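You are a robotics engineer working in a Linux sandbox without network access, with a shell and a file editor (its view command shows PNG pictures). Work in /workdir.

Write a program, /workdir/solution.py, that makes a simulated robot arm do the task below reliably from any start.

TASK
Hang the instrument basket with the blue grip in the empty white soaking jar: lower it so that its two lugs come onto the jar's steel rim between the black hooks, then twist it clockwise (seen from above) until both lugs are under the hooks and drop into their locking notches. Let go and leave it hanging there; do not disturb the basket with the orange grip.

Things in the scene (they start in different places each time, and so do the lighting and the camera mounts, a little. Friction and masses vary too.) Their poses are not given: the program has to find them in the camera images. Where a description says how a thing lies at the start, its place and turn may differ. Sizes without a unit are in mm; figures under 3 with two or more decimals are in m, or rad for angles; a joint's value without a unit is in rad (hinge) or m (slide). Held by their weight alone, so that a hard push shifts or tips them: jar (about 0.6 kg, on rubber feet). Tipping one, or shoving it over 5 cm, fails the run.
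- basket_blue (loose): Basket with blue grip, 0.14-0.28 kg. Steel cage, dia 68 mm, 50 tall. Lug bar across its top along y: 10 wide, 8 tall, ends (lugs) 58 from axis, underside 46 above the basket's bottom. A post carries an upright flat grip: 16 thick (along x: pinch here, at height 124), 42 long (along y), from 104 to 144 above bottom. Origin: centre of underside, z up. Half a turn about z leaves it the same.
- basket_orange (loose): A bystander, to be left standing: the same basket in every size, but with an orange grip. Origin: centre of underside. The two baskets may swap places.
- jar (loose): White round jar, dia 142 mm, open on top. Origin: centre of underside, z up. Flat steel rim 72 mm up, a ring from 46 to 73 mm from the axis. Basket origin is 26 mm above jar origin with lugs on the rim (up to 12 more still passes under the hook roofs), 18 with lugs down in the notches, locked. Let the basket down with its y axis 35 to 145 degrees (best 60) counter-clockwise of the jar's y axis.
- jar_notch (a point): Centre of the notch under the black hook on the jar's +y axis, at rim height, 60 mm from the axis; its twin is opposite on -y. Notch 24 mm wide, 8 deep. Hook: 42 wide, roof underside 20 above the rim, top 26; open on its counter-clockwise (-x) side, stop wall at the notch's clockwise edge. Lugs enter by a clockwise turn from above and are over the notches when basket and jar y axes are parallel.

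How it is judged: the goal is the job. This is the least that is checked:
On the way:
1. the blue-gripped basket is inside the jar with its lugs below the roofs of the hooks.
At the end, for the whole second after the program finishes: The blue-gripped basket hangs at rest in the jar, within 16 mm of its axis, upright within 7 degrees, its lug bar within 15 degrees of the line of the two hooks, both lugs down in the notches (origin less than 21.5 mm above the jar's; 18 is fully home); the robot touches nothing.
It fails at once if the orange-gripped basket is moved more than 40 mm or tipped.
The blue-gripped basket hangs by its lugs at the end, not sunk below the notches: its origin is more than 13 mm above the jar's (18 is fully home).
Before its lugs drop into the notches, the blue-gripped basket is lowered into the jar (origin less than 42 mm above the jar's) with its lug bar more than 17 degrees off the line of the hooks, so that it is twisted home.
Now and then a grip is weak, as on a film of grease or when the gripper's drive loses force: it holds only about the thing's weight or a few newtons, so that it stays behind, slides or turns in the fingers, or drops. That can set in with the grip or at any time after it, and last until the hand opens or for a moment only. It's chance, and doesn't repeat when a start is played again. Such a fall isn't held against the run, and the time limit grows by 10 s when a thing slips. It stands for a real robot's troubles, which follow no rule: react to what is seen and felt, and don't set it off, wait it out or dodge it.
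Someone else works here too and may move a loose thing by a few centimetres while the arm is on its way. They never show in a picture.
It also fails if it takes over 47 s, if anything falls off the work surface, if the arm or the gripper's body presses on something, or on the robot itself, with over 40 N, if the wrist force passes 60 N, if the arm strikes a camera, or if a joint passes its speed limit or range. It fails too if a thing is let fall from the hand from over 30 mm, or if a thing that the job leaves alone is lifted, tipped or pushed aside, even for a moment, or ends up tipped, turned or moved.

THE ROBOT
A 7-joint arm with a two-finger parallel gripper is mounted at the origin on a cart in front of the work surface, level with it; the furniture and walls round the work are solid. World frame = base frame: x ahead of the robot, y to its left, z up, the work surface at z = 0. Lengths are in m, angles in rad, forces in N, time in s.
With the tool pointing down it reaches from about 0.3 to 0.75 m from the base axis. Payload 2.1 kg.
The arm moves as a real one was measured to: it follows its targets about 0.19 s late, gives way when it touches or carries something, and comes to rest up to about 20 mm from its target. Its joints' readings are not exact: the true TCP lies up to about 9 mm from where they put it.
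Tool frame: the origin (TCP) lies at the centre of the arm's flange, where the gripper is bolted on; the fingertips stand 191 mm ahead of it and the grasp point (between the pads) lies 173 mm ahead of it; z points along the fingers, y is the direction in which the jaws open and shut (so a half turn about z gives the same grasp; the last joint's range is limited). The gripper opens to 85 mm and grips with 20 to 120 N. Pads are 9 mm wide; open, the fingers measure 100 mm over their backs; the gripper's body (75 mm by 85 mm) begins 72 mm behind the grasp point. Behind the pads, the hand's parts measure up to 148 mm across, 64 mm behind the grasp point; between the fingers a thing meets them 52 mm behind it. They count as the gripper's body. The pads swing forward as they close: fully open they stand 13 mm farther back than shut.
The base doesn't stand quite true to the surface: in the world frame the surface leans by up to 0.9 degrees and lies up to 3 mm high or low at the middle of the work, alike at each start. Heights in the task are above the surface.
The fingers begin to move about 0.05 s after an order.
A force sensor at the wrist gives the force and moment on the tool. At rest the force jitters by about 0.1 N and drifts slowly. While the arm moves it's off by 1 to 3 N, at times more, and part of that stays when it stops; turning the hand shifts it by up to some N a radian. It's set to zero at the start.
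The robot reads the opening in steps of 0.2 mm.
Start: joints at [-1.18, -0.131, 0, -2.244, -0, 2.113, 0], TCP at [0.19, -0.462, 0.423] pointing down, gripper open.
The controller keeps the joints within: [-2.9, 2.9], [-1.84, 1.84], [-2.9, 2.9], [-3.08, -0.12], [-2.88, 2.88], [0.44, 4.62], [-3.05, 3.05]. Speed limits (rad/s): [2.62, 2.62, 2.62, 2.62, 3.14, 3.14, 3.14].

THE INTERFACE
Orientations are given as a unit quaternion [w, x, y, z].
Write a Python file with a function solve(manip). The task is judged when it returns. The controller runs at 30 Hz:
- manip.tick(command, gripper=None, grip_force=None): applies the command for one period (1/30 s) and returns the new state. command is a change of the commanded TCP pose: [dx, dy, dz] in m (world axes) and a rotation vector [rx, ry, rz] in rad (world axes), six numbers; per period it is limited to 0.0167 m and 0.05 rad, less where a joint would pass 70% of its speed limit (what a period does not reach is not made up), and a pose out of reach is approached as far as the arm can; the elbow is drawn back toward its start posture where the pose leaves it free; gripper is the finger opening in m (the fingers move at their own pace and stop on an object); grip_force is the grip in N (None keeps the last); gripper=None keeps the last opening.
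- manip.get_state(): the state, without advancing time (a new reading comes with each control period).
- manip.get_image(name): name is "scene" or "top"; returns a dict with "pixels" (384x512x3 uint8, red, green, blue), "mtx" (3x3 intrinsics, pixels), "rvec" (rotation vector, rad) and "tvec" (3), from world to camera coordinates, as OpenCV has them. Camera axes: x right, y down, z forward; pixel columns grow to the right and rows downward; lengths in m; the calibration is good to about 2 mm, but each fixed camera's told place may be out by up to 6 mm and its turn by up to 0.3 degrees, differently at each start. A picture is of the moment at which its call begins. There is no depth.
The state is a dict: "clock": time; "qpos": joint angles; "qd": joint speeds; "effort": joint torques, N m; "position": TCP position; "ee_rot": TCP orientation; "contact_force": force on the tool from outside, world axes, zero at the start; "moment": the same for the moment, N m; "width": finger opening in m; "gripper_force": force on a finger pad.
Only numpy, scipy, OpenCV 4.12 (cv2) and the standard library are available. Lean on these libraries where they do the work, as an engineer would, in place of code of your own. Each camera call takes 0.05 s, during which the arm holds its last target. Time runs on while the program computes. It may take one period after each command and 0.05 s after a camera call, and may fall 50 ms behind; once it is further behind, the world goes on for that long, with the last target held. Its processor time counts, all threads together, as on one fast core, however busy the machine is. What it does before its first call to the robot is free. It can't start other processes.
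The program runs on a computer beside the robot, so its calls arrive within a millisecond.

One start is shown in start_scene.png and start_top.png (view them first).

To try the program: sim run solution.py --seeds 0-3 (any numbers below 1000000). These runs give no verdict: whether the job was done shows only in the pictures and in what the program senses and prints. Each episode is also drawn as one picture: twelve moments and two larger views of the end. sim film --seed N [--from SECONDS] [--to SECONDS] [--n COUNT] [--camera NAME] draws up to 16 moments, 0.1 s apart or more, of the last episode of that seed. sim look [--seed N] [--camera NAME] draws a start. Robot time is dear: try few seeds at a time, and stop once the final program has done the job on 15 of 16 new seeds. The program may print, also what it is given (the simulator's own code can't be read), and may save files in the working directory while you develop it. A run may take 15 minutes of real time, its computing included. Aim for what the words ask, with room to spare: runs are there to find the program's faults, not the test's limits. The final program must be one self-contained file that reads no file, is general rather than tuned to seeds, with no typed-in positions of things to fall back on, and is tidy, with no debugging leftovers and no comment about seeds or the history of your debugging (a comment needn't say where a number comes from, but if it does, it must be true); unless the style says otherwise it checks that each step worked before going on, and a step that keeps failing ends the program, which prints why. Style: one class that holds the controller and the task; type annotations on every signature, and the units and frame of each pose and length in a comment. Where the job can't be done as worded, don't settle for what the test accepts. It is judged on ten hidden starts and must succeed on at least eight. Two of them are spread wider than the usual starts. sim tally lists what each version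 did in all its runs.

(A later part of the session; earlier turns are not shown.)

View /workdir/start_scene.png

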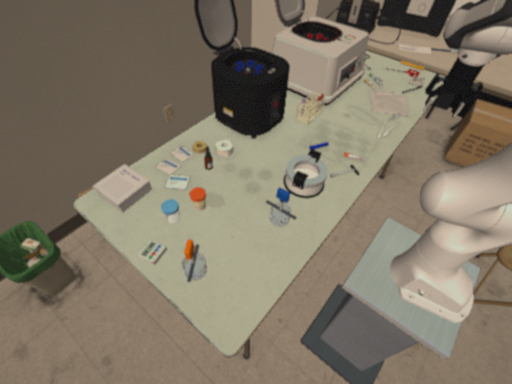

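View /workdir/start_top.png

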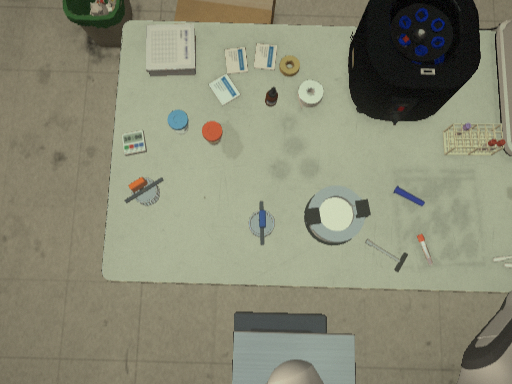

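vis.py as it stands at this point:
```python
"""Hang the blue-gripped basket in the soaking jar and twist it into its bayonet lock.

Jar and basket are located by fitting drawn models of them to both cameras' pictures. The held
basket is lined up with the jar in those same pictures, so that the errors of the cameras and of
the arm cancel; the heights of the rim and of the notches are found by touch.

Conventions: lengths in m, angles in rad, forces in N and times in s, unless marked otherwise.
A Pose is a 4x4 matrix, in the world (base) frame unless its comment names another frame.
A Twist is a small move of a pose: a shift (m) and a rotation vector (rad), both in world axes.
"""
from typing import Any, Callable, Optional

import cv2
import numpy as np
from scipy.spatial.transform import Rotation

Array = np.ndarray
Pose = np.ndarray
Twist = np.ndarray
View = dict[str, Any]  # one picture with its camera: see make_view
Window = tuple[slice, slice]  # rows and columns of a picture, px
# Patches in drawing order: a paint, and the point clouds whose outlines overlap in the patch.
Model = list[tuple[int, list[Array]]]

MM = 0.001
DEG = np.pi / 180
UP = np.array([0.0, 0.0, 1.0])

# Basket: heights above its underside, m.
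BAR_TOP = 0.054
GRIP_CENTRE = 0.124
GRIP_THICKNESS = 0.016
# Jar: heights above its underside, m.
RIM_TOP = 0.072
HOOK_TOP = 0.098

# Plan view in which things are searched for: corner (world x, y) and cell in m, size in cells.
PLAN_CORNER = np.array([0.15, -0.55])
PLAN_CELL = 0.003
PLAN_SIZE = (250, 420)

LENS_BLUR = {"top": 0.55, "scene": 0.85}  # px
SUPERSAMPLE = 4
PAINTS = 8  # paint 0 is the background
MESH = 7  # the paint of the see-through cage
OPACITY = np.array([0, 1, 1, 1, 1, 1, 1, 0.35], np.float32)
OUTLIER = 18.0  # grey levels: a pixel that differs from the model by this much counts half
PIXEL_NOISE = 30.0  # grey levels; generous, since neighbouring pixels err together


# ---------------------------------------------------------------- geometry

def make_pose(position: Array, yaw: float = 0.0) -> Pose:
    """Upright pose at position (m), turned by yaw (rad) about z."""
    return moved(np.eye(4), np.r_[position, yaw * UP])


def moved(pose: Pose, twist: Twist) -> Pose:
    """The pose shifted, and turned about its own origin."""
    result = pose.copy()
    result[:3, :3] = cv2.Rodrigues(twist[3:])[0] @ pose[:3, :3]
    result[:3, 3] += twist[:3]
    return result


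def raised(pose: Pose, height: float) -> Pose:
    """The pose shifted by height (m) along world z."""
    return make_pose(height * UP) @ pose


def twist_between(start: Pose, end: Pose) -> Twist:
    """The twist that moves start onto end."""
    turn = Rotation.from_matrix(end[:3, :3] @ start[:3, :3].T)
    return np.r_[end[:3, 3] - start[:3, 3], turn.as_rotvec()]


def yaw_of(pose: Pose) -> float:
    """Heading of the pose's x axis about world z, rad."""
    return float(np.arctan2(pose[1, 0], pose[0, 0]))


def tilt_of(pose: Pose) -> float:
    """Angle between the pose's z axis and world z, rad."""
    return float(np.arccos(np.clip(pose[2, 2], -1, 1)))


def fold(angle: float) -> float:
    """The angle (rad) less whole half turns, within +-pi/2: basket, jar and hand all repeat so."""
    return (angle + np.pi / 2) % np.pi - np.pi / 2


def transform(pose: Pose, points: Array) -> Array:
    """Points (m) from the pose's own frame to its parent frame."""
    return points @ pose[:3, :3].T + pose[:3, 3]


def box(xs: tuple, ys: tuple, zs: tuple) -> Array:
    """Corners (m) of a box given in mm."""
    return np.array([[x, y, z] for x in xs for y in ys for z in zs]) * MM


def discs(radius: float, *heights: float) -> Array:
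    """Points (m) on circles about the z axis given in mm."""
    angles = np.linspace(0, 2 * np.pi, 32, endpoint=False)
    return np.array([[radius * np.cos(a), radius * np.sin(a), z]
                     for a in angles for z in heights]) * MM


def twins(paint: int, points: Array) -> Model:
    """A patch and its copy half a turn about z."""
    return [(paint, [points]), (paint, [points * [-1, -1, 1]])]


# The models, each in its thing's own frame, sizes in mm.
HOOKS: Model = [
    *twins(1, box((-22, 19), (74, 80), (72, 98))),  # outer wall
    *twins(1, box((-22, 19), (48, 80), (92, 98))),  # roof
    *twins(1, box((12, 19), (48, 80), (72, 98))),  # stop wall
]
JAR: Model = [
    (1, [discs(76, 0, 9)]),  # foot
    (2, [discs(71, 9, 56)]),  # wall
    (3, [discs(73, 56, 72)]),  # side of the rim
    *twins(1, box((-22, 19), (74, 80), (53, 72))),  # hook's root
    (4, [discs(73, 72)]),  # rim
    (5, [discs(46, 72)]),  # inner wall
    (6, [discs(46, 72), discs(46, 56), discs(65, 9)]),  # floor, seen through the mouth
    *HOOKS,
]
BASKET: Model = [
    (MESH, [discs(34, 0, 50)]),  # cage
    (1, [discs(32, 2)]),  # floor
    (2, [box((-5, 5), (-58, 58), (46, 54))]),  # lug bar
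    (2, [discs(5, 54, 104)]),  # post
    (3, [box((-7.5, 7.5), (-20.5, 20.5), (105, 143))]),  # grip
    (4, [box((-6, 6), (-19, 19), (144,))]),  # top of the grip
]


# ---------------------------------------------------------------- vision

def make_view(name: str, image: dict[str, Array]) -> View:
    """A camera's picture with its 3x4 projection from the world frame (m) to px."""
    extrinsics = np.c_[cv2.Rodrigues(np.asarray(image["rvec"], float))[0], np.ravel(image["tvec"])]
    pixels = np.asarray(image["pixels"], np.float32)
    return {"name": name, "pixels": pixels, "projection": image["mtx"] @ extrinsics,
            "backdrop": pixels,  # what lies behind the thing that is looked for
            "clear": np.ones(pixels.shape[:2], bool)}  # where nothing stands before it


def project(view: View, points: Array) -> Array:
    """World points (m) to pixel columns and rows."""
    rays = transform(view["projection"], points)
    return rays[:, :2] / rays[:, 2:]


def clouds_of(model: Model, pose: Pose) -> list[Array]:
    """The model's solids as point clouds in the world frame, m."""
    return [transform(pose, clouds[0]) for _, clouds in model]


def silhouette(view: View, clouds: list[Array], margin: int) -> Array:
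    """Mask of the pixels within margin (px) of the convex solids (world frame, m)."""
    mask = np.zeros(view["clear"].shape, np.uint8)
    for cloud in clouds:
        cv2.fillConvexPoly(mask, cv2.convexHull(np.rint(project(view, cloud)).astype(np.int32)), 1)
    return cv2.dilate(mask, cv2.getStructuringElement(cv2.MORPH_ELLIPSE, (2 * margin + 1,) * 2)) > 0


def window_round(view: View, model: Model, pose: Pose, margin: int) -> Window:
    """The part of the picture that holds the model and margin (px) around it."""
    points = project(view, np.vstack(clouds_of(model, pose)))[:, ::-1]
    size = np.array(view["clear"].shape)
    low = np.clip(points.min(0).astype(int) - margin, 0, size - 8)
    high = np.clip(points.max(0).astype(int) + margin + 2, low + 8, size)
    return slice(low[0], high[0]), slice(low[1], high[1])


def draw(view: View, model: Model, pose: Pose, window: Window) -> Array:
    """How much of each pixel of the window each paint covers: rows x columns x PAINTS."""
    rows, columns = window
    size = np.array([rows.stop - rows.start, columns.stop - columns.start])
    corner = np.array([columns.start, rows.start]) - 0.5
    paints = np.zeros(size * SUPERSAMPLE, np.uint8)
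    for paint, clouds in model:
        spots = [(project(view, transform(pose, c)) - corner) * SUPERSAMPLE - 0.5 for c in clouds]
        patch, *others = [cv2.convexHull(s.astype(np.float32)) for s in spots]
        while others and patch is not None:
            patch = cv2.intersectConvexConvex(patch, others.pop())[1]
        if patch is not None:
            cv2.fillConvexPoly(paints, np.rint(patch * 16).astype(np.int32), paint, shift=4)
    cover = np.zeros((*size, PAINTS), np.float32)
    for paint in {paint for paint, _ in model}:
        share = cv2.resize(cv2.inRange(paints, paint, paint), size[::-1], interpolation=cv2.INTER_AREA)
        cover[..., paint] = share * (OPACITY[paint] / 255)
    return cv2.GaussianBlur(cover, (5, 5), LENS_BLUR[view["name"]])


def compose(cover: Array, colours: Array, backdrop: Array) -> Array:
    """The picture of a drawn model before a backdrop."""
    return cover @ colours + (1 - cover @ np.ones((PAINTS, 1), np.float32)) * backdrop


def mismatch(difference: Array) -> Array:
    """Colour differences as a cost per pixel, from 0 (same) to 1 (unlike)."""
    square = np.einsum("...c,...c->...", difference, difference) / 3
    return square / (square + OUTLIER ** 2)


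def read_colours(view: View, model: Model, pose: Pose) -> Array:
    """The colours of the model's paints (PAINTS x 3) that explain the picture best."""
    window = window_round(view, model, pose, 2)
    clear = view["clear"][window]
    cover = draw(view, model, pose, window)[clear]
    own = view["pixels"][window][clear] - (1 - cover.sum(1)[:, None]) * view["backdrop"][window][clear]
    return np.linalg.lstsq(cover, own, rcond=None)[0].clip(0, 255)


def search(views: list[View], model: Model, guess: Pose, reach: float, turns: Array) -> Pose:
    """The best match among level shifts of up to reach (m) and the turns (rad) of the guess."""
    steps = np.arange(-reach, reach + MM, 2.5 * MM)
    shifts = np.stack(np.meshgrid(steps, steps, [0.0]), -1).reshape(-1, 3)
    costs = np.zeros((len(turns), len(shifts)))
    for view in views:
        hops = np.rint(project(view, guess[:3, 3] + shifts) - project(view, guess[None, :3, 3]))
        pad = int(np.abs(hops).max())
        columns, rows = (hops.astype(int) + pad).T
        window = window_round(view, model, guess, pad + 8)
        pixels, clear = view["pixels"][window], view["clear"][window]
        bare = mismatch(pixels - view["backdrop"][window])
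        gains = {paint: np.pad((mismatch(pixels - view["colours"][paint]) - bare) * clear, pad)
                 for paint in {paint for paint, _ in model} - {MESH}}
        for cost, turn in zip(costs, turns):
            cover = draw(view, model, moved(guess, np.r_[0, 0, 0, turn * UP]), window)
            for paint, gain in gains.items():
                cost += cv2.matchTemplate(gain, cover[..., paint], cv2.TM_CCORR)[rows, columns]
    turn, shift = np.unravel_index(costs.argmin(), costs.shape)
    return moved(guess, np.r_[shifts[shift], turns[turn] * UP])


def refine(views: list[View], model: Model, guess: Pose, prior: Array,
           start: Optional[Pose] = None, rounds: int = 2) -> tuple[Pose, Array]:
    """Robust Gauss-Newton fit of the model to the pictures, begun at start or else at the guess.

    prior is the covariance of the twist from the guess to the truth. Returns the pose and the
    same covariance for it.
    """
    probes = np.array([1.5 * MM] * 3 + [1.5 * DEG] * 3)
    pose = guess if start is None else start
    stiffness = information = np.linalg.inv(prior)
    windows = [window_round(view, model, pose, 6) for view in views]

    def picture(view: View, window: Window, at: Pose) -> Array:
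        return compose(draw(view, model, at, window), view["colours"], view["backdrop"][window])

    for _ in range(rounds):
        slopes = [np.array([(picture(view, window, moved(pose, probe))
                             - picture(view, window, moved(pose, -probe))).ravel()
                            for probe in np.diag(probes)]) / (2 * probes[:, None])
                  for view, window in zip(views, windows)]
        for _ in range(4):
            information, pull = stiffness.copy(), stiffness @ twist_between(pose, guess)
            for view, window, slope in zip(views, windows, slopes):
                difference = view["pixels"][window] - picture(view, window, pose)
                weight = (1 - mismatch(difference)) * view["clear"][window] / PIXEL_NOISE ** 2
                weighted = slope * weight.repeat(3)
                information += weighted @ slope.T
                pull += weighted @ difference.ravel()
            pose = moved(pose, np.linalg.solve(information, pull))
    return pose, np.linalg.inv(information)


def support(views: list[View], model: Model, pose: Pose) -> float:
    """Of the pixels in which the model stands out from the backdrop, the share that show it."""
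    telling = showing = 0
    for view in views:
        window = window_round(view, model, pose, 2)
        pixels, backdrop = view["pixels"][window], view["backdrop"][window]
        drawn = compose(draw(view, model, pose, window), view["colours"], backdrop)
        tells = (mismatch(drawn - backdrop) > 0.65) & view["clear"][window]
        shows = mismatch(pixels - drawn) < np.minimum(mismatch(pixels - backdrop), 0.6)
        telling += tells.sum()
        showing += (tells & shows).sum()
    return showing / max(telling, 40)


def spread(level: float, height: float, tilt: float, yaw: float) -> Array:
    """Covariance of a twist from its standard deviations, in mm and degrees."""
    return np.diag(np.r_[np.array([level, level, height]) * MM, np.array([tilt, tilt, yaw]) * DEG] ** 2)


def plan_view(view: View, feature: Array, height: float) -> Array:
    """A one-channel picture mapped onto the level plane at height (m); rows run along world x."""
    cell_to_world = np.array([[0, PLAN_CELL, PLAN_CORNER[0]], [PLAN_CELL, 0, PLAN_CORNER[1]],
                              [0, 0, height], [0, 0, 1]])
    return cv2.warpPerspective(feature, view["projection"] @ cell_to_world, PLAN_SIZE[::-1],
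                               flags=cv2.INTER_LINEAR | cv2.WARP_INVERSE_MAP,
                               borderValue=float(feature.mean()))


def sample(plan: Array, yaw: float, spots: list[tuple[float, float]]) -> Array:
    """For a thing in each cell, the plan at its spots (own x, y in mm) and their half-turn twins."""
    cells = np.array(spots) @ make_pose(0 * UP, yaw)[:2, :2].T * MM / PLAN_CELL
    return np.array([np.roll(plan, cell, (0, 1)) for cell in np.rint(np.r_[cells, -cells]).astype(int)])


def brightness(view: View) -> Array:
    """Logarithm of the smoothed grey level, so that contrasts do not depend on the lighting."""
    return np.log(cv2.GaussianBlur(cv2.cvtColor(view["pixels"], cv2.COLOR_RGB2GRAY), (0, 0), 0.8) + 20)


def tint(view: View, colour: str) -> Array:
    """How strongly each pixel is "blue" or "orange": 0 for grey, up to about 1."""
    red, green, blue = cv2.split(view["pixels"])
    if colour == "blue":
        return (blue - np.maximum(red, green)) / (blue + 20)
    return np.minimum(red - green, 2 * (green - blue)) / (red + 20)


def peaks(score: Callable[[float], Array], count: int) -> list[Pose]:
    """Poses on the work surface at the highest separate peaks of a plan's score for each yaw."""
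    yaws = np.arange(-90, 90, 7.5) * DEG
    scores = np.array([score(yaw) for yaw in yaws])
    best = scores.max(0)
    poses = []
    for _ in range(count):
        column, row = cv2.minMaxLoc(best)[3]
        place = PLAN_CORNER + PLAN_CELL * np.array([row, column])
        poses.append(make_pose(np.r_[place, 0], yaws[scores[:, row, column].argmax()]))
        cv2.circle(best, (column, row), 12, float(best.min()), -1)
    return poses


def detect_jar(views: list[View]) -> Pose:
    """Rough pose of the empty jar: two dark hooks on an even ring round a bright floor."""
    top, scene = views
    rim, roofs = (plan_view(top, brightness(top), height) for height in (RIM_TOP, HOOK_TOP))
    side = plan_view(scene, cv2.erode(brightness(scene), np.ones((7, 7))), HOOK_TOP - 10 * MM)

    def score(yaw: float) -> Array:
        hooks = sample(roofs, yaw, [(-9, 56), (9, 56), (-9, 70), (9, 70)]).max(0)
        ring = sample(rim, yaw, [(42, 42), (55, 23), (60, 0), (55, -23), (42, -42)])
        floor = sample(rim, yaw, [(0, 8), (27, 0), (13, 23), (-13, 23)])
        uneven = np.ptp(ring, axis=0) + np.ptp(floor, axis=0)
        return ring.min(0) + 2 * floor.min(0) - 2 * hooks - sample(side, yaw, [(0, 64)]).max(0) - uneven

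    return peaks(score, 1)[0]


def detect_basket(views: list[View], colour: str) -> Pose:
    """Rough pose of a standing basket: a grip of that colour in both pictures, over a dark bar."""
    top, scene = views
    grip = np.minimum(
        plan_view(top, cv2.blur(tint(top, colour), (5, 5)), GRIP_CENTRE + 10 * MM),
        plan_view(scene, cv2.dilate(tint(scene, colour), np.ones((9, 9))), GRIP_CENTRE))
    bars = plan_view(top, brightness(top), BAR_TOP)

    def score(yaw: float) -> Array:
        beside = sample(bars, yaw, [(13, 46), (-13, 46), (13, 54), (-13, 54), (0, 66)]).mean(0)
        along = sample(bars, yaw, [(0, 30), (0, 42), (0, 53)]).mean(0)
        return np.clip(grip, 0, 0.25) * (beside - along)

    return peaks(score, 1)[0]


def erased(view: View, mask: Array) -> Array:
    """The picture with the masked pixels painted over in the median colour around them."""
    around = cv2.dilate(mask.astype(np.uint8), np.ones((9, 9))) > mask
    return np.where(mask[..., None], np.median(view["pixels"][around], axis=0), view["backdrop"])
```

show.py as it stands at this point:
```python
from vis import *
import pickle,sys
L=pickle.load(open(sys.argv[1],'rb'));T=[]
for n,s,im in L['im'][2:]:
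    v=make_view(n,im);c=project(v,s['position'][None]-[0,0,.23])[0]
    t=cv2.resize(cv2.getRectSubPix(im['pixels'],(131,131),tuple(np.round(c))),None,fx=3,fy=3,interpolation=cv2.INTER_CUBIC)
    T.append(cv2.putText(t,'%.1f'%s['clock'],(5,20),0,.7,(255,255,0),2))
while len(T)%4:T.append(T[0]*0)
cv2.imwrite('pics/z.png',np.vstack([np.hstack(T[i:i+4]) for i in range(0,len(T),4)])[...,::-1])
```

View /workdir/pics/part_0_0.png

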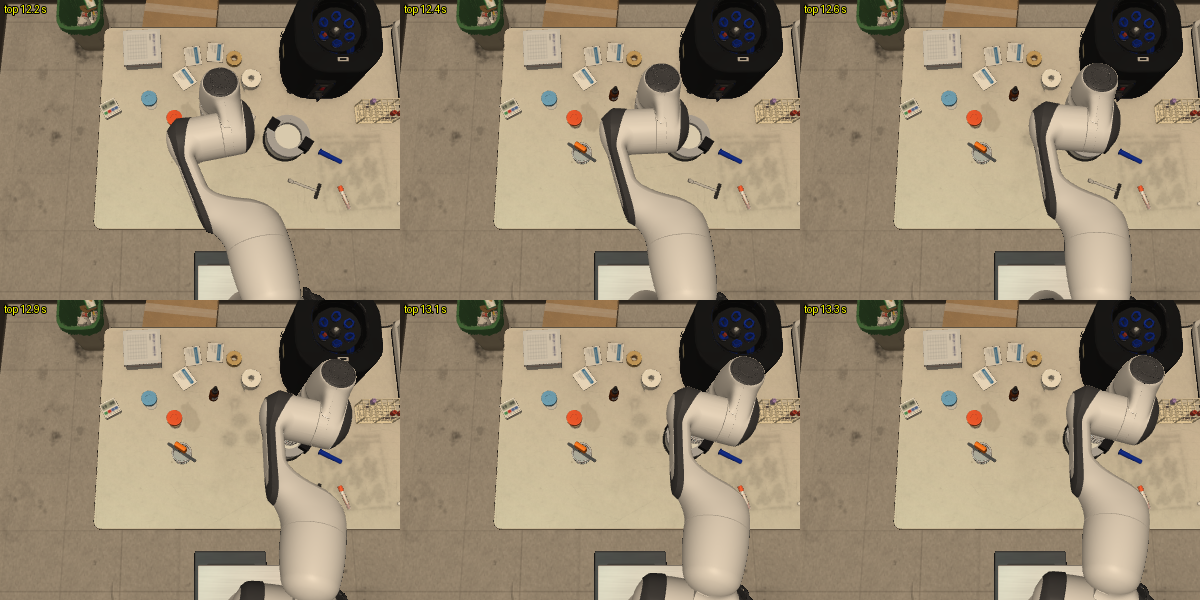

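```bash
cd /workdir; python3 - <<'E'
s=open('vis.py').read()
s=s.replace('''from typing import''','''from collections import deque
from typing import''')
s=s.replace('''HOOK_TOP = 0.098
''','''HOOK_TOP = 0.098
# Heights of the basket's origin above the jar's, m.
LOCKED = 0.018
ON_RIM = 0.026
TWIST_HEIGHT = 0.030  # lugs just clear of the rim, so that they do not drag the jar round
CARRY_HEIGHT = 0.125  # cage clear of the hooks
OVERPASS_HEIGHT = 0.175  # cage clear of the other basket
# Turns of the lug bar, counter-clockwise from the line of the hooks, rad.
ENTRY_TURN = 60 * DEG
CHECK_TURN = 30 * DEG  # just short of the hooks

# The hand frame is where the frame of a perfectly gripped basket would be. Its pose in the TCP
# frame, m:
HAND_IN_TCP = np.array([[0, 1, 0, 0], [1, 0, 0, 0], [0, 0, -1, 0.173 + GRIP_CENTRE], [0, 0, 0, 1]])
HOVER = 0.075  # m above the grasp, fingertips clear of the grips
OPENING = 0.075  # m
GRIP_FORCE = 80.0  # N
FORCE_LIMIT = 25.0  # N of change at the wrist within one move
ATTEMPTS = 4

RATE = 30  # Hz
LAG = 6  # periods by which the arm follows late
GAIN_P, GAIN_I, GAIN_D = 0.6, 4.0, 0.05  # 1, 1/s, s
ERROR_LIMIT = np.array([5 * MM] * 3 + [1.2 * DEG] * 3)  # Twist
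TRIM_LIMIT = np.array([30 * MM] * 3 + [5 * DEG] * 3)  # Twist
''')
a=s.index('BASKET: Model');b=s.index('# ---------------------------------------------------------------- vision')
s=s[:a]+'''CAGE: Model = [(MESH, [discs(34, 0, 50)]), (1, [discs(32, 2)])]
HANDLE: Model = [
    (2, [box((-4.6, 4.6), (-57.6, 57.6), (46.4, 53.6))]),  # lug bar, less the drawn outline
    (2, [discs(4.6, 54, 104)]),  # post
    (3, [box((-7, 7), (-20, 20), (105, 143))]),  # grip, less its rounded edges
    (4, [box((-6, 6), (-19, 19), (144,))]),  # top of the grip
]
BASKET: Model = CAGE + HANDLE
# In the jar, the cage shows only through the jar's mouth.
HUNG_BASKET: Model = [(paint, [*clouds, discs(46, 46)]) for paint, clouds in CAGE] + HANDLE


def hand_model(opening: float) -> Model:
    """Outline of the fingers and their links in the hand frame, for an opening in m."""
    pad = opening / 2 / MM
    return [*twins(1, box((pad + 2, pad + 8), (-6, 6), (106, 150))),
            *twins(1, np.r_[box((pad + 2, pad + 22), (-14, 14), (150,)),
                            box((0, 74), (-20, 20), (188, 230))])]


'''+s[b:]
a=s.index('def peaks');b=s.index('def detect_jar')
s=s[:a]+'''def peak(score: Callable[[float], Array]) -> Pose:
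    """The pose on the work surface with the highest score, given a plan of scores for each yaw."""
    yaws = np.arange(-90, 90, 7.5) * DEG
    scores = np.array([score(yaw) for yaw in yaws])
    turn, *cell = np.unravel_index(scores.argmax(), scores.shape)
    return make_pose(np.r_[PLAN_CORNER + PLAN_CELL * np.array(cell), 0], yaws[turn])


'''+s[b:]
s=s.replace('peaks(score, 1)[0]','peak(score)')
s=s.replace('''        bare = mismatch(pixels - view["backdrop"][window])
        gains = {paint: np.pad((mismatch(pixels - view["colours"][paint]) - bare) * clear, pad)''','''        bare = mismatch(pixels - view["backdrop"][window], SHADING)
        gains = {paint: np.pad((mismatch(pixels - view["colours"][paint], SHADING) - bare) * clear, pad)''')
s=s.replace('def mismatch(difference: Array)','def mismatch(difference: Array, scale: float = OUTLIER)').replace('square + OUTLIER ** 2','square + scale ** 2')
s=s.replace('PIXEL_NOISE =','SHADING = 40.0  # grey levels by which a face may change as a thing moves and turns\nPIXEL_NOISE =')
s=s.replace('''        shows = mismatch(pixels - drawn) < np.minimum(mismatch(pixels - backdrop), 0.6)''','''        shows = mismatch(pixels - drawn, SHADING) < np.minimum(mismatch(pixels - backdrop, SHADING), 0.5)''')
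s=s.replace('''def transform(''','''def wrist_angle(hand: Pose) -> float:
    """Angle of the last joint (rad) for a hand that points about straight down."""
    return (np.arctan2(hand[1, 3], hand[0, 3]) - yaw_of(hand) + np.pi / 2) % (2 * np.pi) - np.pi


def nearest_twin(pose: Pose, wrist: float) -> Pose:
    """The pose or its half-turn twin, whichever puts the last joint nearer to wrist (rad)."""
    return min((pose, pose @ make_pose(0 * UP, np.pi)), key=lambda p: abs(wrist_angle(p) - wrist))


def level_distance(first: Pose, second: Pose) -> float:
    """Distance between two origins seen from above, m."""
    return float(np.linalg.norm(first[:2, 3] - second[:2, 3]))


def transform(''')
s+='''

def first_fit(view: View, model: Model, guess: Pose) -> tuple[Pose, Array]:
    """Pose on the work surface, and colours, of a thing that this camera has not seen before."""
    window = window_round(view, model, guess, 8)

    def cost(pose: Pose) -> float:
        drawn = compose(draw(view, model, pose, window), read_colours(view, model, pose),
                        view["backdrop"][window])
        return float(mismatch(view["pixels"][window] - drawn, SHADING).sum())

    steps = np.arange(-18, 19, 6) * MM if view["name"] == "scene" else [0.0]  # guessed from the top
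    pose = min((make_pose(np.array([x, y, 0])) @ guess for x in steps for y in steps), key=cost)
    for _ in range(3):
        coloured = {**view, "colours": read_colours(view, model, pose)}
        pose = refine([coloured], model, pose, STANDING, rounds=1)[0]
    return pose, read_colours(view, model, pose)


def track(views: list[View], model: Model, last: Pose, name: str) -> Pose:
    """Pose of a standing thing that may have been moved by some centimetres from its last pose."""
    pose = refine(views, model, last, STANDING, rounds=1)[0]
    if support(views, model, pose) < 0.8 or level_distance(pose, last) > 2 * MM:
        pose = search(views, model, last, 0.07, np.arange(-40, 41, 8) * DEG)
        pose = refine(views, model, pose, STANDING)[0]
    if support(views, model, pose) < MIN_SUPPORT:
        raise RuntimeError(f"the {name} is not seen near its last place")
    return pose


def triangulate_grip(views: list[View]) -> Array:
    """World position (m) of the largest blue patch that is not part of the backdrop."""
    centres = []
    for view in views:
        blue = (tint(view, "blue") > 0.22) & (mismatch(view["pixels"] - view["backdrop"]) > 0.5)
        count, _, stats, centroids = cv2.connectedComponentsWithStats(blue.astype(np.uint8))
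        if count < 2:
            raise RuntimeError(f"the {view['name']} camera does not see the blue grip")
        centres.append(centroids[1 + stats[1:, cv2.CC_STAT_AREA].argmax()])
    point = cv2.triangulatePoints(*(view["projection"] for view in views), *centres).ravel()
    return point[:3] / point[3]


def basket_guesses(views: list[View], grip: Array) -> list[Pose]:
    """The poses about the grip (world, m) that put bar and post on darkened pixels.

    The first is the best upright one, the second the best in any attitude.
    """
    upright = Rotation.from_euler("z", np.arange(0, 180, 4)[:, None] * DEG).as_matrix()
    attitudes = np.r_[upright, Rotation.random(20000, 0).as_matrix()]
    spots = np.array([(0, y, 50) for y in range(-54, 55, 12)] + [(0, 0, 65), (0, 0, 80), (0, 0, 95)])
    points = grip + np.einsum("aij,sj->asi", attitudes, spots * MM - GRIP_CENTRE * UP)
    scores = np.zeros(len(attitudes))
    for view in views:
        darkened = (view["backdrop"] - view["pixels"]).mean(2).clip(0) * (tint(view, "blue") < 0.22)
        last = np.array(darkened.shape[::-1]) - 1
        columns, rows = np.rint(project(view, points.reshape(-1, 3))).astype(int).clip(0, last).T
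        scores += cv2.GaussianBlur(darkened, (0, 0), 1)[rows, columns].reshape(-1, len(spots)).sum(1)
    guesses = []
    for best in (scores[:len(upright)].argmax(), scores.argmax()):
        pose = make_pose(grip)
        pose[:3, :3] = attitudes[best]
        guesses.append(pose @ make_pose(-GRIP_CENTRE * UP))
    return guesses


# ---------------------------------------------------------------- controller and task

class BasketHanger:
    """Controller and task. A step that fails raises RuntimeError with the reason."""

    def __init__(self, manip: Any) -> None:
        self.manip = manip
        self.state = manip.get_state()
        self.park = self.hand()  # hand pose, world: out of both cameras' way
        self.sent = self.park  # hand pose, world: last commanded
        self.references = deque([self.park] * LAG, maxlen=LAG)  # hand poses, world: last wanted
        self.error = np.zeros(6)  # Twist from the hand to where it should be by now
        self.trim = np.zeros(6)  # Twist: integral term against sag and friction
        self.opening = OPENING  # m
        self.holding = False

        self.jar = self.basket = self.bystander = np.eye(4)  # poses, world: as last seen
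        self.stand = np.eye(4)  # pose, world: where the basket last stood on the surface
        self.backdrops: dict[str, Array] = {}  # per camera: the bench without jar and basket
        self.colours: dict[tuple[str, str], Array] = {}  # per camera and thing
        self.anchors: list[tuple[Pose, dict[str, Array]]] = []  # pose; each camera's bias there, m

        # Kalman filter for the held basket: offset from the arm's reading to the cameras' (world,
        # m), then shift (m) and rotation vector (rad) of the grip in the hand frame.
        self.hold = np.zeros(9)
        self.hold_covariance = np.eye(9)

    # ---- arm

    def hand(self) -> Pose:
        """Pose of the hand frame as the joints read it."""
        tcp = make_pose(self.state["position"])
        tcp[:3, :3] = Rotation.from_quat(self.state["ee_rot"], scalar_first=True).as_matrix()
        return tcp @ HAND_IN_TCP

    def step(self, reference: Pose) -> None:
        """One control period toward a hand pose, with feedback on the lag-free error."""
        self.references.append(reference)
        error = twist_between(self.hand(), self.references[0]).clip(-ERROR_LIMIT, ERROR_LIMIT)
        self.trim = (self.trim + GAIN_I / RATE * error).clip(-TRIM_LIMIT, TRIM_LIMIT)
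        target = moved(reference, self.trim + GAIN_P * error + GAIN_D * RATE * (error - self.error))
        to_tcp = np.linalg.inv(HAND_IN_TCP)
        command = twist_between(self.sent @ to_tcp, target @ to_tcp)
        command /= max(1, np.linalg.norm(command[:3]) / 0.0165, np.linalg.norm(command[3:]) / 0.049)
        self.sent, self.error = moved(self.sent @ to_tcp, command) @ HAND_IN_TCP, error
        self.state = self.manip.tick(command, self.opening, GRIP_FORCE)
        if self.holding and self.state["width"] < GRIP_THICKNESS / 2:
            self.holding = False
            raise RuntimeError("the basket slipped out of the fingers")

    def halt(self) -> None:
        """Make the hand's present pose the wanted one."""
        self.references.extend([self.hand()] * LAG)

    def path(self, goal: Pose, speed: float, bulge: Array = 0 * UP) -> list[Pose]:
        """Hand poses, one per period, to the goal at up to speed (m/s).

        bulge (world, m) displaces the middle of the way. The hand turns the way round that keeps
        the last joint in its range.
        """
        start = self.references[-1]
        swing = np.arctan2(goal[1, 3], goal[0, 3]) - np.arctan2(start[1, 3], start[0, 3])
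        wrist = wrist_angle(goal) - wrist_angle(start)
        spin = np.r_[0, 0, 0, (swing - wrist) * UP]
        rest = twist_between(start, moved(goal, -spin))
        length = np.hypot(np.linalg.norm(rest[:3]), np.pi * np.linalg.norm(bulge))
        duration = max(length / speed, abs(spin[5]) / 1.1, abs(wrist) / 1.3, np.linalg.norm(rest[3:]) / 0.6)
        periods = int(duration * RATE) + 1
        pace = np.convolve(np.ones(periods), np.hanning(min(periods + 6, 18))[1:-1])
        return [moved(moved(start, share * rest + np.r_[np.sin(np.pi * share) * bulge, 0, 0, 0]), share * spin)
                for share in np.cumsum(pace) / pace.sum()]

    def move(self, goal: Pose, speed: float, bulge: Array = 0 * UP, limit: float = FORCE_LIMIT) -> None:
        """Follow the path to a hand pose; fail if the wrist force changes by over limit (N)."""
        before = self.state["contact_force"]
        for pose in self.path(goal, speed, bulge):
            self.step(pose)
            if np.linalg.norm(self.state["contact_force"] - before) > limit:
                raise RuntimeError("the hand ran into something")

    def settle(self, tolerance: float) -> None:
        """Wait until the hand is steady within tolerance (m) of the wanted pose."""
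        goal, steady = self.references[-1], 0
        for _ in range(2 * RATE):
            self.step(goal)
            error = twist_between(self.hand(), goal)
            miss = max(np.linalg.norm(error[:3]), 0.1 * np.linalg.norm(error[3:]))
            steady = steady + 1 if miss < tolerance else 0
            if steady == 3:
                return
        if miss > tolerance + 4 * MM:
            raise RuntimeError(f"the hand stays {miss / MM:.0f} mm from its target")

    def touch_down(self, goal: Pose) -> bool:
        """Sink slowly to a hand pose; stop and return True if the hand is pushed up and stalls."""
        forces, heights = [self.state["contact_force"][2]] * 6, [self.hand()[2, 3]] * 3
        for pose in self.path(goal, 0.035) + [goal] * LAG:
            self.step(pose)
            forces.append(self.state["contact_force"][2])
            heights.append(self.hand()[2, 3])
            push = min(forces[-2:]) - np.median(forces[-40:-5])
            if push > 10 or (push > 3 and heights[-3] - heights[-1] < 0.5 * MM):
                self.halt()
                return True
        return False

    def move_fingers(self, opening: float, speed: float) -> None:
        """Bring the fingers to an opening (m) at speed (m/s) while the hand stays."""
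        start = self.state["width"]
        periods = int(abs(opening - start) / speed * RATE) + 2
        for self.opening in [*np.linspace(start, opening, periods)[1:], *[opening] * 4]:
            self.step(self.references[-1])

    # ---- seeing

    def photograph(self, *cameras: str) -> list[View]:
        """Fresh pictures from the named cameras."""
        self.state = self.manip.get_state()
        return [make_view(camera, self.manip.get_image(camera)) for camera in cameras]

    def survey(self) -> None:
        """Find the things, and learn their colours, the backdrops and the cameras' biases."""
        views = self.photograph("top", "scene")
        self.bystander = detect_basket(views, "orange")
        things = {"jar": (JAR, detect_jar(views)), "basket": (BASKET, detect_basket(views, "blue"))}
        for view in views:
            for model, guess in things.values():
                view["backdrop"] = erased(view, silhouette(view, clouds_of(model, guess), 6))
            self.backdrops[view["name"]] = view["backdrop"]
        self.anchors = []
        for thing, (model, guess) in things.items():
            seen = {}
            for view in views:
                pose, colours = first_fit(view, model, guess)
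                if support([{**view, "colours": colours}], model, pose) < MIN_SUPPORT:
                    raise RuntimeError(f"the {view['name']} camera does not show the {thing}")
                seen[view["name"]], self.colours[view["name"], thing] = pose, colours
            mean = moved(seen["top"], twist_between(seen["top"], seen["scene"]) / 2)
            self.anchors.append((mean, {name: (pose - mean)[:3, 3] for name, pose in seen.items()}))
        self.jar, self.basket = (pose for pose, _ in self.anchors)

    def aimed(self, view: View, thing: str, near: Pose, hidden: list[Array]) -> View:
        """The view set up for a thing near a pose, less what the hand and other solids hide."""
        camera = view["name"]
        weights = [1 / (level_distance(near, pose) + MM) ** 2 for pose, _ in self.anchors]
        bias = np.average([biases[camera] for _, biases in self.anchors], 0, weights)
        view = {**view, "projection": view["projection"] @ make_pose(bias),
                "backdrop": self.backdrops[camera], "colours": self.colours[camera, thing]}
        fingers = clouds_of(hand_model(self.state["width"]), make_pose(self.hold[:3]) @ self.hand())
        view["clear"] = ~(silhouette(view, fingers, 0) | silhouette(view, hidden, 1))
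        return view

    def basket_views(self, views: list[View], near: Pose) -> tuple[list[View], Model]:
        """Views with the jar drawn into their backdrops, and the model, for a basket near a pose."""
        hung = self.in_jar(near)
        result = []
        for view in views:
            view = self.aimed(view, "basket", near, clouds_of(HOOKS, self.jar) if hung else [])
            window = window_round(view, JAR, self.jar, 3)
            backdrop = view["backdrop"].copy()
            backdrop[window] = compose(draw(view, JAR, self.jar, window),
                                       self.colours[view["name"], "jar"], backdrop[window])
            result.append({**view, "backdrop": backdrop})
        return result, HUNG_BASKET if hung else BASKET

    def see_jar(self, views: list[View], baskets: list[Pose]) -> None:
        """Update the jar's pose, given the poses of the baskets that may hide part of it."""
        hidden = [cloud for pose in baskets
                  for cloud in clouds_of(HANDLE if self.in_jar(pose) else BASKET, pose)]
        self.jar = track([self.aimed(view, "jar", self.jar, hidden) for view in views], JAR, self.jar, "jar")

    def see_standing_basket(self) -> None:
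        """Update the pose of the basket below the open hand, which hides it from the top camera."""
        views, model = self.basket_views(self.photograph("scene"), self.basket)
        self.basket = track(views, model, self.basket, "basket")

    def see_loose_basket(self) -> None:
        """From the parking pose, find the jar, and the basket in whatever place and attitude."""
        pictures = self.photograph("top", "scene")
        self.see_jar(pictures, [self.bystander])
        for _ in range(2):  # the cameras' biases depend on the place
            grip = triangulate_grip(self.basket_views(pictures, self.basket)[0])
            self.basket = make_pose(grip - GRIP_CENTRE * UP)
        views, model = self.basket_views(pictures, self.basket)
        fits = [refine(views, model, guess, spread(10, 10, 10, 10))[0] for guess in basket_guesses(views, grip)]
        self.basket = max(fits, key=lambda pose: support(views, model, pose))
        if support(views, model, self.basket) < MIN_SUPPORT:
            raise RuntimeError("the basket cannot be made out")

    def in_jar(self, basket: Pose) -> bool:
        """Whether a basket at this pose is in the jar, its lugs lower than the hooks' tops."""
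        return level_distance(basket, self.jar) < 0.025 and basket[2, 3] - self.jar[2, 3] < 0.042

    def turn_left(self, basket: Pose) -> float:
        """The clockwise turn (rad) that takes a basket's lugs from this pose to the notches."""
        return fold(yaw_of(basket) - yaw_of(self.jar) - 70 * DEG) + 70 * DEG

    # ---- the held basket's pose

    def held(self, hold: Optional[Array] = None) -> Pose:
        """Pose of the held basket according to the filter's state, or to another state."""
        hold = self.hold if hold is None else hold
        in_hand = moved(make_pose(GRIP_CENTRE * UP), hold[3:]) @ make_pose(-GRIP_CENTRE * UP)
        return make_pose(hold[:3]) @ self.hand() @ in_hand

    def hand_for(self, basket: Pose) -> Pose:
        """The hand pose that puts the held basket at a pose."""
        back = make_pose(-self.hold[:3])
        return back @ basket @ np.linalg.inv(back @ self.held()) @ self.hand()

    def hold_jacobian(self) -> Array:
        """The held basket's twist per unit of each of the filter's states, 6x9."""
        return np.array([twist_between(self.held(), self.held(self.hold + nudge))
                         for nudge in np.eye(9) * 1e-5]).T / 1e-5

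    def doubt(self, offset: tuple, shift: tuple, turn: tuple) -> None:
        """Add standard deviations to the filter: offset and shift in mm, turn in degrees."""
        self.hold_covariance += np.diag(np.r_[np.r_[offset, shift] * MM, np.array(turn) * DEG] ** 2)

    def feel_height(self, height: float) -> None:
        """Tell the filter that the held basket rests with its origin at a world height (m)."""
        row = self.hold_jacobian()[2]
        gain = self.hold_covariance @ row / (row @ self.hold_covariance @ row + (0.5 * MM) ** 2)
        self.hold = self.hold + gain * (height - self.held()[2, 3])
        self.hold_covariance -= np.outer(gain, row @ self.hold_covariance)

    def see_held_basket(self, with_jar: bool) -> float:
        """Update the filter from the scene camera; return how far (m) the basket was from its guess."""
        pictures = self.photograph("scene")
        guess = self.held()
        if with_jar:
            self.see_jar(pictures, [self.bystander, guess])
        views, model = self.basket_views(pictures, guess)
        start = search(views, model, guess, 0.04, np.zeros(1))
        self.doubt((0.5, 0.5, 0.3), (0, 0.2, 0.2), (0.3, 0.1, 0.5))
        if level_distance(start, guess) > 14 * MM:  # too far for anything but a slip
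            self.doubt((0, 0, 0), (0, 3, 15), (6, 0, 0))
        jacobian = self.hold_jacobian()
        prior = jacobian @ self.hold_covariance @ jacobian.T
        pose, posterior = refine(views, model, guess, prior, start)
        if support(views, model, pose) < MIN_SUPPORT:
            raise RuntimeError("the basket is not seen in the hand")
        gain = self.hold_covariance @ jacobian.T @ np.linalg.inv(prior)
        surprise = twist_between(guess, pose)
        self.hold = self.hold + gain @ surprise
        self.hold_covariance -= gain @ (prior - posterior) @ gain.T
        return float(np.linalg.norm(surprise[:3]))

    # ---- task

    def jar_goal(self, height: float, turn: float) -> Pose:
        """Pose of the held basket on the jar's axis, at a height (m) and turn (rad) in its frame."""
        held = self.held()
        wrist = wrist_angle(held) + self.turn_left(held) - turn
        if not self.in_jar(held):
            wrist = np.clip(wrist, -1.0, 0.0) if level_distance(held, self.jar) > 0.08 else wrist
        return nearest_twin(self.jar @ make_pose(height * UP, turn), wrist)

    def pick(self) -> None:
        """Take the basket by its grip, following it if it has been moved meanwhile."""
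        if tilt_of(self.basket) > 40 * DEG:
            raise RuntimeError("the basket lies on its side")
        wrist = 30 * DEG - 0.7 * self.turn_left(self.basket) if self.in_jar(self.basket) else -0.5
        self.basket = nearest_twin(self.basket, wrist)
        above = make_pose(HOVER * UP)
        height = max(self.park[2, 3], (self.basket @ above)[2, 3])
        for _ in range(3):
            self.move(self.basket @ above, 0.42)
            self.settle(8 * MM)
            aim = self.basket
            self.see_standing_basket()
            if level_distance(aim, self.basket) > 8 * MM:
                continue
            aim = self.basket
            self.move(aim, 0.12, limit=12)
            self.settle(2 * MM)
            self.see_standing_basket()
            if level_distance(aim, self.basket) < 5 * MM:
                break
            self.move(aim @ above, 0.2)
        else:
            raise RuntimeError("the basket does not stay in one place")
        self.move_fingers(0.0, 0.11)
        if abs(self.state["width"] - GRIP_THICKNESS) > 5 * MM:
            raise RuntimeError(f"the fingers closed to {self.state['width'] / MM:.0f} mm, not on the grip")
        self.holding = True
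        if level_distance(self.basket, self.jar) > 0.1:
            self.stand = self.basket
        self.hold, self.hold_covariance = np.zeros(9), np.zeros((9, 9))
        self.doubt((5, 5, 4), (0.7, 6, 4), (1, 0.6, 1))
        self.feel_height(self.basket[2, 3])
        self.see_held_basket(with_jar=False)

    def route(self, goal: Pose) -> tuple[float, Array]:
        """Height (m) and bulge (world, m) of a way to the goal that avoids the other basket."""
        start, end, obstacle = (pose[:2, 3] for pose in (self.held(), goal, self.bystander))
        wanted = min(0.12, 0.95 * np.linalg.norm([start - obstacle, end - obstacle], axis=1).min())
        shares = np.linspace(0, 1, 40)[:, None]
        across = np.cross(UP, np.r_[end - start, 0]) / (np.linalg.norm(end - start) + MM)
        for size in sorted(np.linspace(-0.2, 0.2, 41), key=abs):
            way = start + shares * (end - start) + np.sin(np.pi * shares) * size * across[:2]
            in_reach = size == 0 or (way[:, 0].min() > 0.34 and np.linalg.norm(way, axis=1).max() < 0.74)
            if in_reach and np.linalg.norm(way - obstacle, axis=1).min() > wanted:
                return CARRY_HEIGHT, size * across
        return OVERPASS_HEIGHT, 0 * UP

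    def lift(self, height: float) -> None:
        """Raise the held basket upright to a world height (m)."""
        held = self.held()
        self.move(self.hand_for(make_pose(np.r_[held[:2, 3], height], yaw_of(held))), 0.18)
        self.settle(6 * MM)

    def carry_to_jar(self) -> None:
        """Lift the basket, check that it is held firmly, and bring it above the jar."""
        height, bulge = self.route(self.jar)
        self.lift(height)
        self.doubt((1, 1, 1), (0, 0.5, 2), (1, 0, 0))
        if self.see_held_basket(with_jar=False) > 7 * MM or self.state["gripper_force"] < GRIP_FORCE / 4:
            raise RuntimeError("the basket is loose in the fingers")
        entry = self.jar @ make_pose(height * UP, ENTRY_TURN)
        wrist = np.clip(wrist_angle(self.held()), -1.0, 0.0)  # leaves the last joint room to twist
        self.move(self.hand_for(nearest_twin(entry, wrist)), 0.3, bulge)
        self.doubt((2.5, 2.5, 2.5), (0, 0.5, 1), (1, 0.3, 0.5))
        self.settle(5 * MM)

    def centre_above_jar(self) -> None:
        """Line the basket up with the jar's mouth, as seen in one picture."""
        for _ in range(4):
            self.see_held_basket(with_jar=True)
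            goal = self.jar_goal(HOOK_TOP + 12 * MM, ENTRY_TURN)
            if level_distance(self.held(), goal) < 4 * MM and self.held()[2, 3] < goal[2, 3] + 0.025:
                return
            self.move(self.hand_for(goal), 0.12)
            self.settle(2 * MM)
        raise RuntimeError("the basket cannot be centred above the jar")

    def lower_onto_rim(self) -> None:
        """Let the basket down into the jar until its lugs meet the rim between the hooks."""
        for _ in range(3):
            if not self.in_jar(self.held()):
                self.centre_above_jar()
                self.move(self.hand_for(self.jar_goal(RIM_TOP + 15 * MM, ENTRY_TURN)), 0.08, limit=12)
                self.settle(2 * MM)
            if not self.touch_down(self.hand_for(self.jar_goal(ON_RIM - 20 * MM, ENTRY_TURN))):
                raise RuntimeError("the rim was not felt")
            if self.held()[2, 3] - self.jar[2, 3] < (ON_RIM + RIM_TOP) / 2:
                self.feel_height(self.jar[2, 3] + ON_RIM)
                return
            self.feel_height(self.jar[2, 3] + RIM_TOP)  # it is the cage that stands on the rim
            self.lift(CARRY_HEIGHT)
        raise RuntimeError("the cage does not enter the jar")

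    def turn_back(self) -> None:
        """Bring a basket that was taken up inside the jar back to where the twist begins."""
        for turn in (self.turn_left(self.held()), ENTRY_TURN):
            self.move(self.hand_for(self.jar_goal(TWIST_HEIGHT + MM, turn)), 0.04)
            self.settle(2 * MM)

    def twist_home(self) -> None:
        """Turn the lugs clockwise under the hooks, keeping centred, and let them into the notches."""
        for turn in (ENTRY_TURN, CHECK_TURN, 0.0):
            if turn != CHECK_TURN:
                self.see_held_basket(with_jar=True)
            if not self.in_jar(self.held()):
                raise RuntimeError("the basket is not in the jar")
            self.move(self.hand_for(self.jar_goal(TWIST_HEIGHT, turn)), 0.04)
            self.settle(1.5 * MM)
        if not self.touch_down(self.hand_for(self.jar_goal(LOCKED - 12 * MM, 0.0))):
            raise RuntimeError("the notches were not felt")
        if self.held()[2, 3] - self.jar[2, 3] > (LOCKED + ON_RIM) / 2:
            raise RuntimeError("the lugs did not drop into the notches")

    def set_down(self) -> None:
        """Rest the held basket in the jar if it is there already, or else where it stood."""
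        if self.in_jar(self.held()):
            self.touch_down(raised(self.hand(), self.jar[2, 3] + LOCKED - 8 * MM - self.held()[2, 3]))
            return
        if level_distance(self.held(), self.stand) > 0.03:
            height, bulge = self.route(self.stand)
            self.lift(height)
            self.move(self.hand_for(raised(self.stand, height)), 0.3, bulge)
        self.move(self.hand_for(raised(self.stand, 0.035)), 0.15)
        self.touch_down(self.hand_for(raised(self.stand, -0.012)))

    def withdraw(self) -> None:
        """Open the fingers, draw them off the grip and park the arm."""
        self.holding = False
        self.move_fingers(OPENING, 0.15)
        clear = self.references[-1] @ make_pose(HOVER * UP)
        self.move(raised(clear, max(0, self.park[2, 3] - clear[2, 3])), 0.2)
        self.move(self.park, 0.42)
        self.settle(20 * MM)

    def check_locked(self) -> None:
        """Fail unless the basket, as last seen, hangs level with its lugs in the notches."""
        height, turn = self.basket[2, 3] - self.jar[2, 3], self.turn_left(self.basket)
        offset, tilt = level_distance(self.basket, self.jar), tilt_of(self.basket)
        seen = (f"{height / MM:.1f} mm above the jar's origin, {offset / MM:.1f} mm off its axis, "
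                f"turned {turn / DEG:.1f} deg, tilted {tilt / DEG:.1f} deg")
        if abs(height - LOCKED) > 3.5 * MM or offset > 12 * MM or abs(turn) > 10 * DEG or tilt > 4 * DEG:
            raise RuntimeError(f"the basket is not locked: {seen}")
        print(f"The basket is locked: {seen}.")

    def hang(self) -> None:
        """One try at the job, from wherever the basket is to where it can be let go."""
        self.pick()
        if self.in_jar(self.held()):
            self.turn_back()
        else:
            self.carry_to_jar()
        self.lower_onto_rim()
        self.twist_home()

    def tried(self, step: Callable[[], None]) -> bool:
        """Run a step; if it fails, stop the arm, say why and return False."""
        try:
            step()
        except RuntimeError as failure:
            self.halt()
            print(f"{self.state['clock']:.1f} s: {failure}.")
            return False
        return True

    def run(self) -> None:
        """Do the job, taking the basket afresh until it is seen to hang locked."""
        if not any(self.tried(self.survey) for _ in range(ATTEMPTS)):
            print("Giving up: the jar and the basket were not found.")
            return
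        for _ in range(ATTEMPTS):
            if not self.tried(self.hang) and self.holding:
                self.tried(self.set_down)
            if not any(self.tried(self.withdraw) and self.tried(self.see_loose_basket) for _ in range(2)):
                print("Giving up: the arm cannot stand back and find the basket.")
                return
            if self.tried(self.check_locked):
                return
        print(f"Giving up: the basket is not locked after {ATTEMPTS} tries.")


def solve(manip: Any) -> None:
    """Entry point."""
    cv2.setNumThreads(1)
    BasketHanger(manip).run()
'''
s=s.replace('''def plan_view(''','''STANDING = spread(20, 0.01, 0.01, 20)  # for a thing that can only slide and turn on the surface


def plan_view(''')
s=s.replace('PIXEL_NOISE =','MIN_SUPPORT = 0.5  # share of its telling pixels in which a thing must show\nPIXEL_NOISE =')
s=s.replace('''        if not self.in_jar(held):
            wrist = np.clip(wrist, -1.0, 0.0) if level_distance(held, self.jar) > 0.08 else wrist
''','').replace('''        height = max(self.park[2, 3], (self.basket @ above)[2, 3])
''','')
open('solution.py','w').write(s)
E
cat > spy.py <<'E'

def _f(p): return '(%.1f %.1f %.1f yaw %.1f tilt %.1f)'%(*(p[:3,3]*1e3),yaw_of(p)/DEG,tilt_of(p)/DEG)
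_sup=support;_last=[]
def support(views,model,pose):
    r=_sup(views,model,pose);_last.append(round(float(r),2))
    for v in views:
        c=project(v,pose[None,:3,3]+[0,0,.06])[0].astype(int).clip(36,[475,347]);w=(slice(c[1]-36,c[1]+36),slice(c[0]-36,c[0]+36))
        LOG['ev'].append((len(LOG['im']),model is JAR,v['name'],v['pixels'][w].astype(np.uint8),(compose(draw(v,model,pose,w),v['colours'],v['backdrop'][w])*np.where(v['clear'][w][...,None],1,[1,.6,.6])).clip(0,255).astype(np.uint8)))
    return r
def _wrap(n):
    f=getattr(BasketHanger,n)
    def g(s,*a,**k):
        _last.clear();t=s.state['clock'];h=s.held();j=s.jar
        try: r=f(s,*a,**k);return r
        finally:
            o=''
            if n in('see_held_basket','feel_height'):
                o='d %s hold %s sup %s rel %s jarmove %s'%((twist_between(h,s.held())*np.r_[[1e3]*3,[57]*3]).round(1),(s.hold*np.r_[[1e3]*6,[57]*3]).round(1),_last[-2:],((s.held()-s.jar)[:3,3]*1e3).round(1),(twist_between(j,s.jar)[[0,1,5]]*[1e3,1e3,57]).round(1))
            elif n=='touch_down': o='z %.1f'%((s.held()-s.jar)[2,3]*1e3)
            elif n=='settle': o='%.1fs'%(s.state['clock']-t) if s.state['clock']-t>1.2 else ''
            else: o='basket %s jar %s sup %s'%(_f(s.basket),_f(s.jar),_last[-3:])
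            if o: print('%.1f'%s.state['clock'],n[:8],' '.join(o.split()))
    setattr(BasketHanger,n,g)
np.set_printoptions(suppress=True)
for _n in 'survey see_standing_basket see_loose_basket see_held_basket feel_height touch_down settle'.split(): _wrap(_n)
E
cat > fits.py <<'E'
import pickle,sys,cv2,numpy as np
L=pickle.load(open(sys.argv[1],'rb'));E={e[:3]:e for e in L['ev']};T=[]
for e in E.values():
    t=cv2.resize(np.hstack(e[3:]),None,fx=2.75,fy=2.75,interpolation=cv2.INTER_CUBIC);T.append(cv2.putText(t,'%.1f'%L['im'][e[0]-1][1]['clock'],(3,15),0,.5,(255,255,0),1))
while len(T)%4:T.append(T[0]*0)
cv2.imwrite(sys.argv[2] if len(sys.argv)>2 else 'pics/z.png',np.vstack([np.hstack(T[i:i+4]) for i in range(0,len(T),4)])[...,::-1])
E
echo 'cat solution.py harness.py spy.py > dbg.py; sim run dbg.py --seeds $1' > d.sh; sh d.sh 0,6
```

```text
seed 0: ran (31.58 s, 0.5 s of it while the program computed)
  peaks (forces smoothed over 0.04 s; joint_speed as a share of its limit): {'wrist_N': 5.44, 'joint_speed': 0.32}
  printed:
    0.0 survey basket (491.5 342.5 -0.0 yaw 51.8 tilt 0.0) jar (579.1 -149.5 0.0 yaw -34.3 tilt 0.0) sup [0.99, 0.93, 0.99]
    5.1 see_stan basket (491.6 342.4 -0.0 yaw 51.9 tilt 0.0) jar (579.1 -149.5 0.0 yaw -34.3 tilt 0.0) sup [0.97, 0.97]
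    7.6 settle 1.3s
    7.6 see_stan basket (492.0 342.2 -0.0 yaw 52.2 tilt 0.0) jar (579.1 -149.5 0.0 yaw -34.3 tilt 0.0) sup [0.92, 0.92]
    8.5 feel_hei d [-0. -0. -0.9 0. -0. 0. ] hold [ 0. 0. -0.4 0. -0. -0.4 -0. -0. 0. ] sup [] rel [-88.3 491.5 0. ] jarmove [0. 0. 0.]
    8.5 see_held d [-2. -3.3 -0. -0.2 0.9 -0.4] hold [-0.9 -2.3 -0.5 -0. -1. -0.5 0.6 0.7 -0.4] sup [0.93] rel [-90.3 488.1 -0. ] jarmove [0. 0. 0.]
    10.5 see_held d [-1.4 2.4 0.4 0.4 0.4 -0.9] hold [-1.2 -1. -0.3 -0. -0.6 -0.2 1.1 0.6 -1.3] sup [1.0] rel [-92.7 489.8 180.3] jarmove [0. 0. 0.]
    13.6 see_held d [ 0.5 2.7 1.1 0.4 -0.5 0.5] hold [-1.3 0.1 0.3 -0.1 0.2 0.3 1.2 -0. -0.8] sup [0.99, 0.99] rel [ 2.1 2.5 177.2] jarmove [ 0.1 -0.1 -0.1]
    16.0 settle 1.2s
    16.0 see_held d [ 1.2 -4.1 -1.7 -0.5 -0.3 0.1] hold [-1.6 -1.4 -0.3 -0. -1.3 -0.9 0.6 -0.1 -0.7] sup [0.98, 0.99] rel [ 2.5 -4.2 108. ] jarmove [ 0.1 -0. 0.3]
    16.5 see_held d [ 0.2 0.2 0.6 -0.1 -0.2 -0.1] hold [-1.8 -1.1 -0. -0. -1.2 -0.6 0.4 -0.2 -0.7] sup [0.99, 0.98] rel [ -0.1 -0.9 111.4] jarmove [-0. -0. -0.1]
    20.5 touch_do z 19.7
    20.5 feel_hei d [-3. 5.2 5.2 -0.2 -0.2 0.3] hold [-4.3 3.1 3.3 -0.2 0.5 1.3 0.2 -0.3 -0.5] sup [] rel [-2.2 4.8 24.9] jarmove [0. 0. 0.]
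    20.5 see_held d [-0.8 -0.5 -0.1 -0.2 0.2 -0.1] hold [-4.6 2.9 3.1 -0.2 0.5 1.3 0.1 -0. -0.5] sup [0.98, 0.99] rel [-2.8 4.2 24.8] jarmove [-0.1 0.1 -0.4]
    23.7 see_held d [-3.3 -0.3 -0.3 0.1 0. 0.3] hold [-7.4 8. 3.1 -0.2 -5.1 1.1 0.2 0. -0.2] sup [0.98, 0.99] rel [-3.1 0.3 29.6] jarmove [0.1 0. 0.4]
    25.9 touch_do z 16.9
    30.1 see_loos basket (583.1 -150.7 15.4 yaw 146.1 tilt 0.5) jar (579.1 -149.5 -0.0 yaw -34.1 tilt 0.0) sup [0.96, 0.96, 0.96]
    The basket is locked: 15.4 mm above the jar's origin, 4.2 mm off its axis, turned 0.1 deg, tilted 0.5 deg.
    data/r_88252189.pkl
seed 6: ran (29.27 s, 0.71 s of it while the program computed)
  peaks (forces smoothed over 0.04 s; joint_speed as a share of its limit): {'wrist_N': 6.27, 'joint_speed': 0.48}
  printed:
    0.0 survey basket (650.7 258.9 0.0 yaw -3.2 tilt 0.0) jar (645.1 -58.8 0.0 yaw -9.2 tilt 0.0) sup [0.98, 0.96, 0.95]
    4.5 see_stan basket (650.7 259.0 0.0 yaw -3.5 tilt 0.0) jar (645.1 -58.8 0.0 yaw -9.2 tilt 0.0) sup [0.98, 0.98]
    7.0 settle 1.3s
    7.0 see_stan basket (651.2 259.0 0.0 yaw -3.2 tilt 0.0) jar (645.1 -58.8 0.0 yaw -9.2 tilt 0.0) sup [0.95, 0.95]
    7.8 feel_hei d [ 0. 0. -1. 0. -0. -0.] hold [ 0. 0. -0.5 0. 0. -0.5 0. -0. 0. ] sup [] rel [ 5.6 317.7 0. ] jarmove [0. 0. 0.]
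    7.8 see_held d [-3.2 2.1 0.3 1.2 0.7 0.3] hold [-1.6 -0.1 -0.4 -0. -0.3 -0.4 1.1 0.8 0.3] sup [0.96] rel [ 2.4 319.8 0.3] jarmove [0. 0. 0.]
    9.4 see_held d [-0.9 2.7 0.5 1. 0.9 0.6] hold [-0.5 0.4 -0.4 -0. -0.4 0.1 2.1 1.7 0.9] sup [0.94] rel [ -0.9 320.8 129.4] jarmove [0. 0. 0.]
    11.5 see_held d [11.5 0.1 3.1 -1.5 -3.7 0.1] hold [ 0.2 5.9 1.8 0. -4. 0.6 -1.7 0.7 1. ] sup [0.98, 1.0] rel [ 7.8 -1.2 128.1] jarmove [0.2 0.3 0.4]
    13.4 settle 1.3s
    13.4 see_held d [ 0.8 0.7 -0.2 0.1 -0.4 0.2] hold [ 0.2 6.2 1.3 0. -3.8 0.9 -1.9 0.3 1.2] sup [0.99, 0.97] rel [ 1.1 1.1 110.1] jarmove [-0. -0. -0.1]
    17.1 touch_do z 26.4
    17.1 feel_hei d [ 0.3 -0.4 -0.4 -0. -0. 0. ] hold [ 0.4 5.9 1.1 0. -3.9 0.7 -1.9 0.3 1.2] sup [] rel [ 2.2 -0.9 26. ] jarmove [0. 0. 0.]
    17.1 see_held d [-1.9 1. -0.1 0.3 0.4 -0.5] hold [-0.7 6.2 1.5 0. -4. 0.2 -1.4 0.3 0.6] sup [0.95, 0.99] rel [ 0.8 0.2 25.9] jarmove [-0.4 -0.1 0.3]
    20.0 see_held d [-0.9 2. 0.1 0.6 0.2 -0.5] hold [-1. 7. 1.6 -0.3 -4. 0.2 -0.8 0.3 0.1] sup [0.95, 0.97] rel [-2.2 1.8 30.2] jarmove [ 0.1 -0. -0.1]
    22.9 touch_do z 16.9
    27.5 see_loos basket (645.2 -55.2 19.9 yaw 171.6 tilt 0.4) jar (645.1 -58.8 0.0 yaw -8.8 tilt 0.0) sup [0.98, 0.74, 0.98]
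    The basket is locked: 19.9 mm above the jar's origin, 3.6 mm off its axis, turned 0.4 deg, tilted 0.4 deg.
    data/r_88250333.pkl
seed 0 drawn, picture: /workdir/pics/film_16_0.png
seed 6 drawn, picture: /workdir/pics/film_16_6.png
2 run
```

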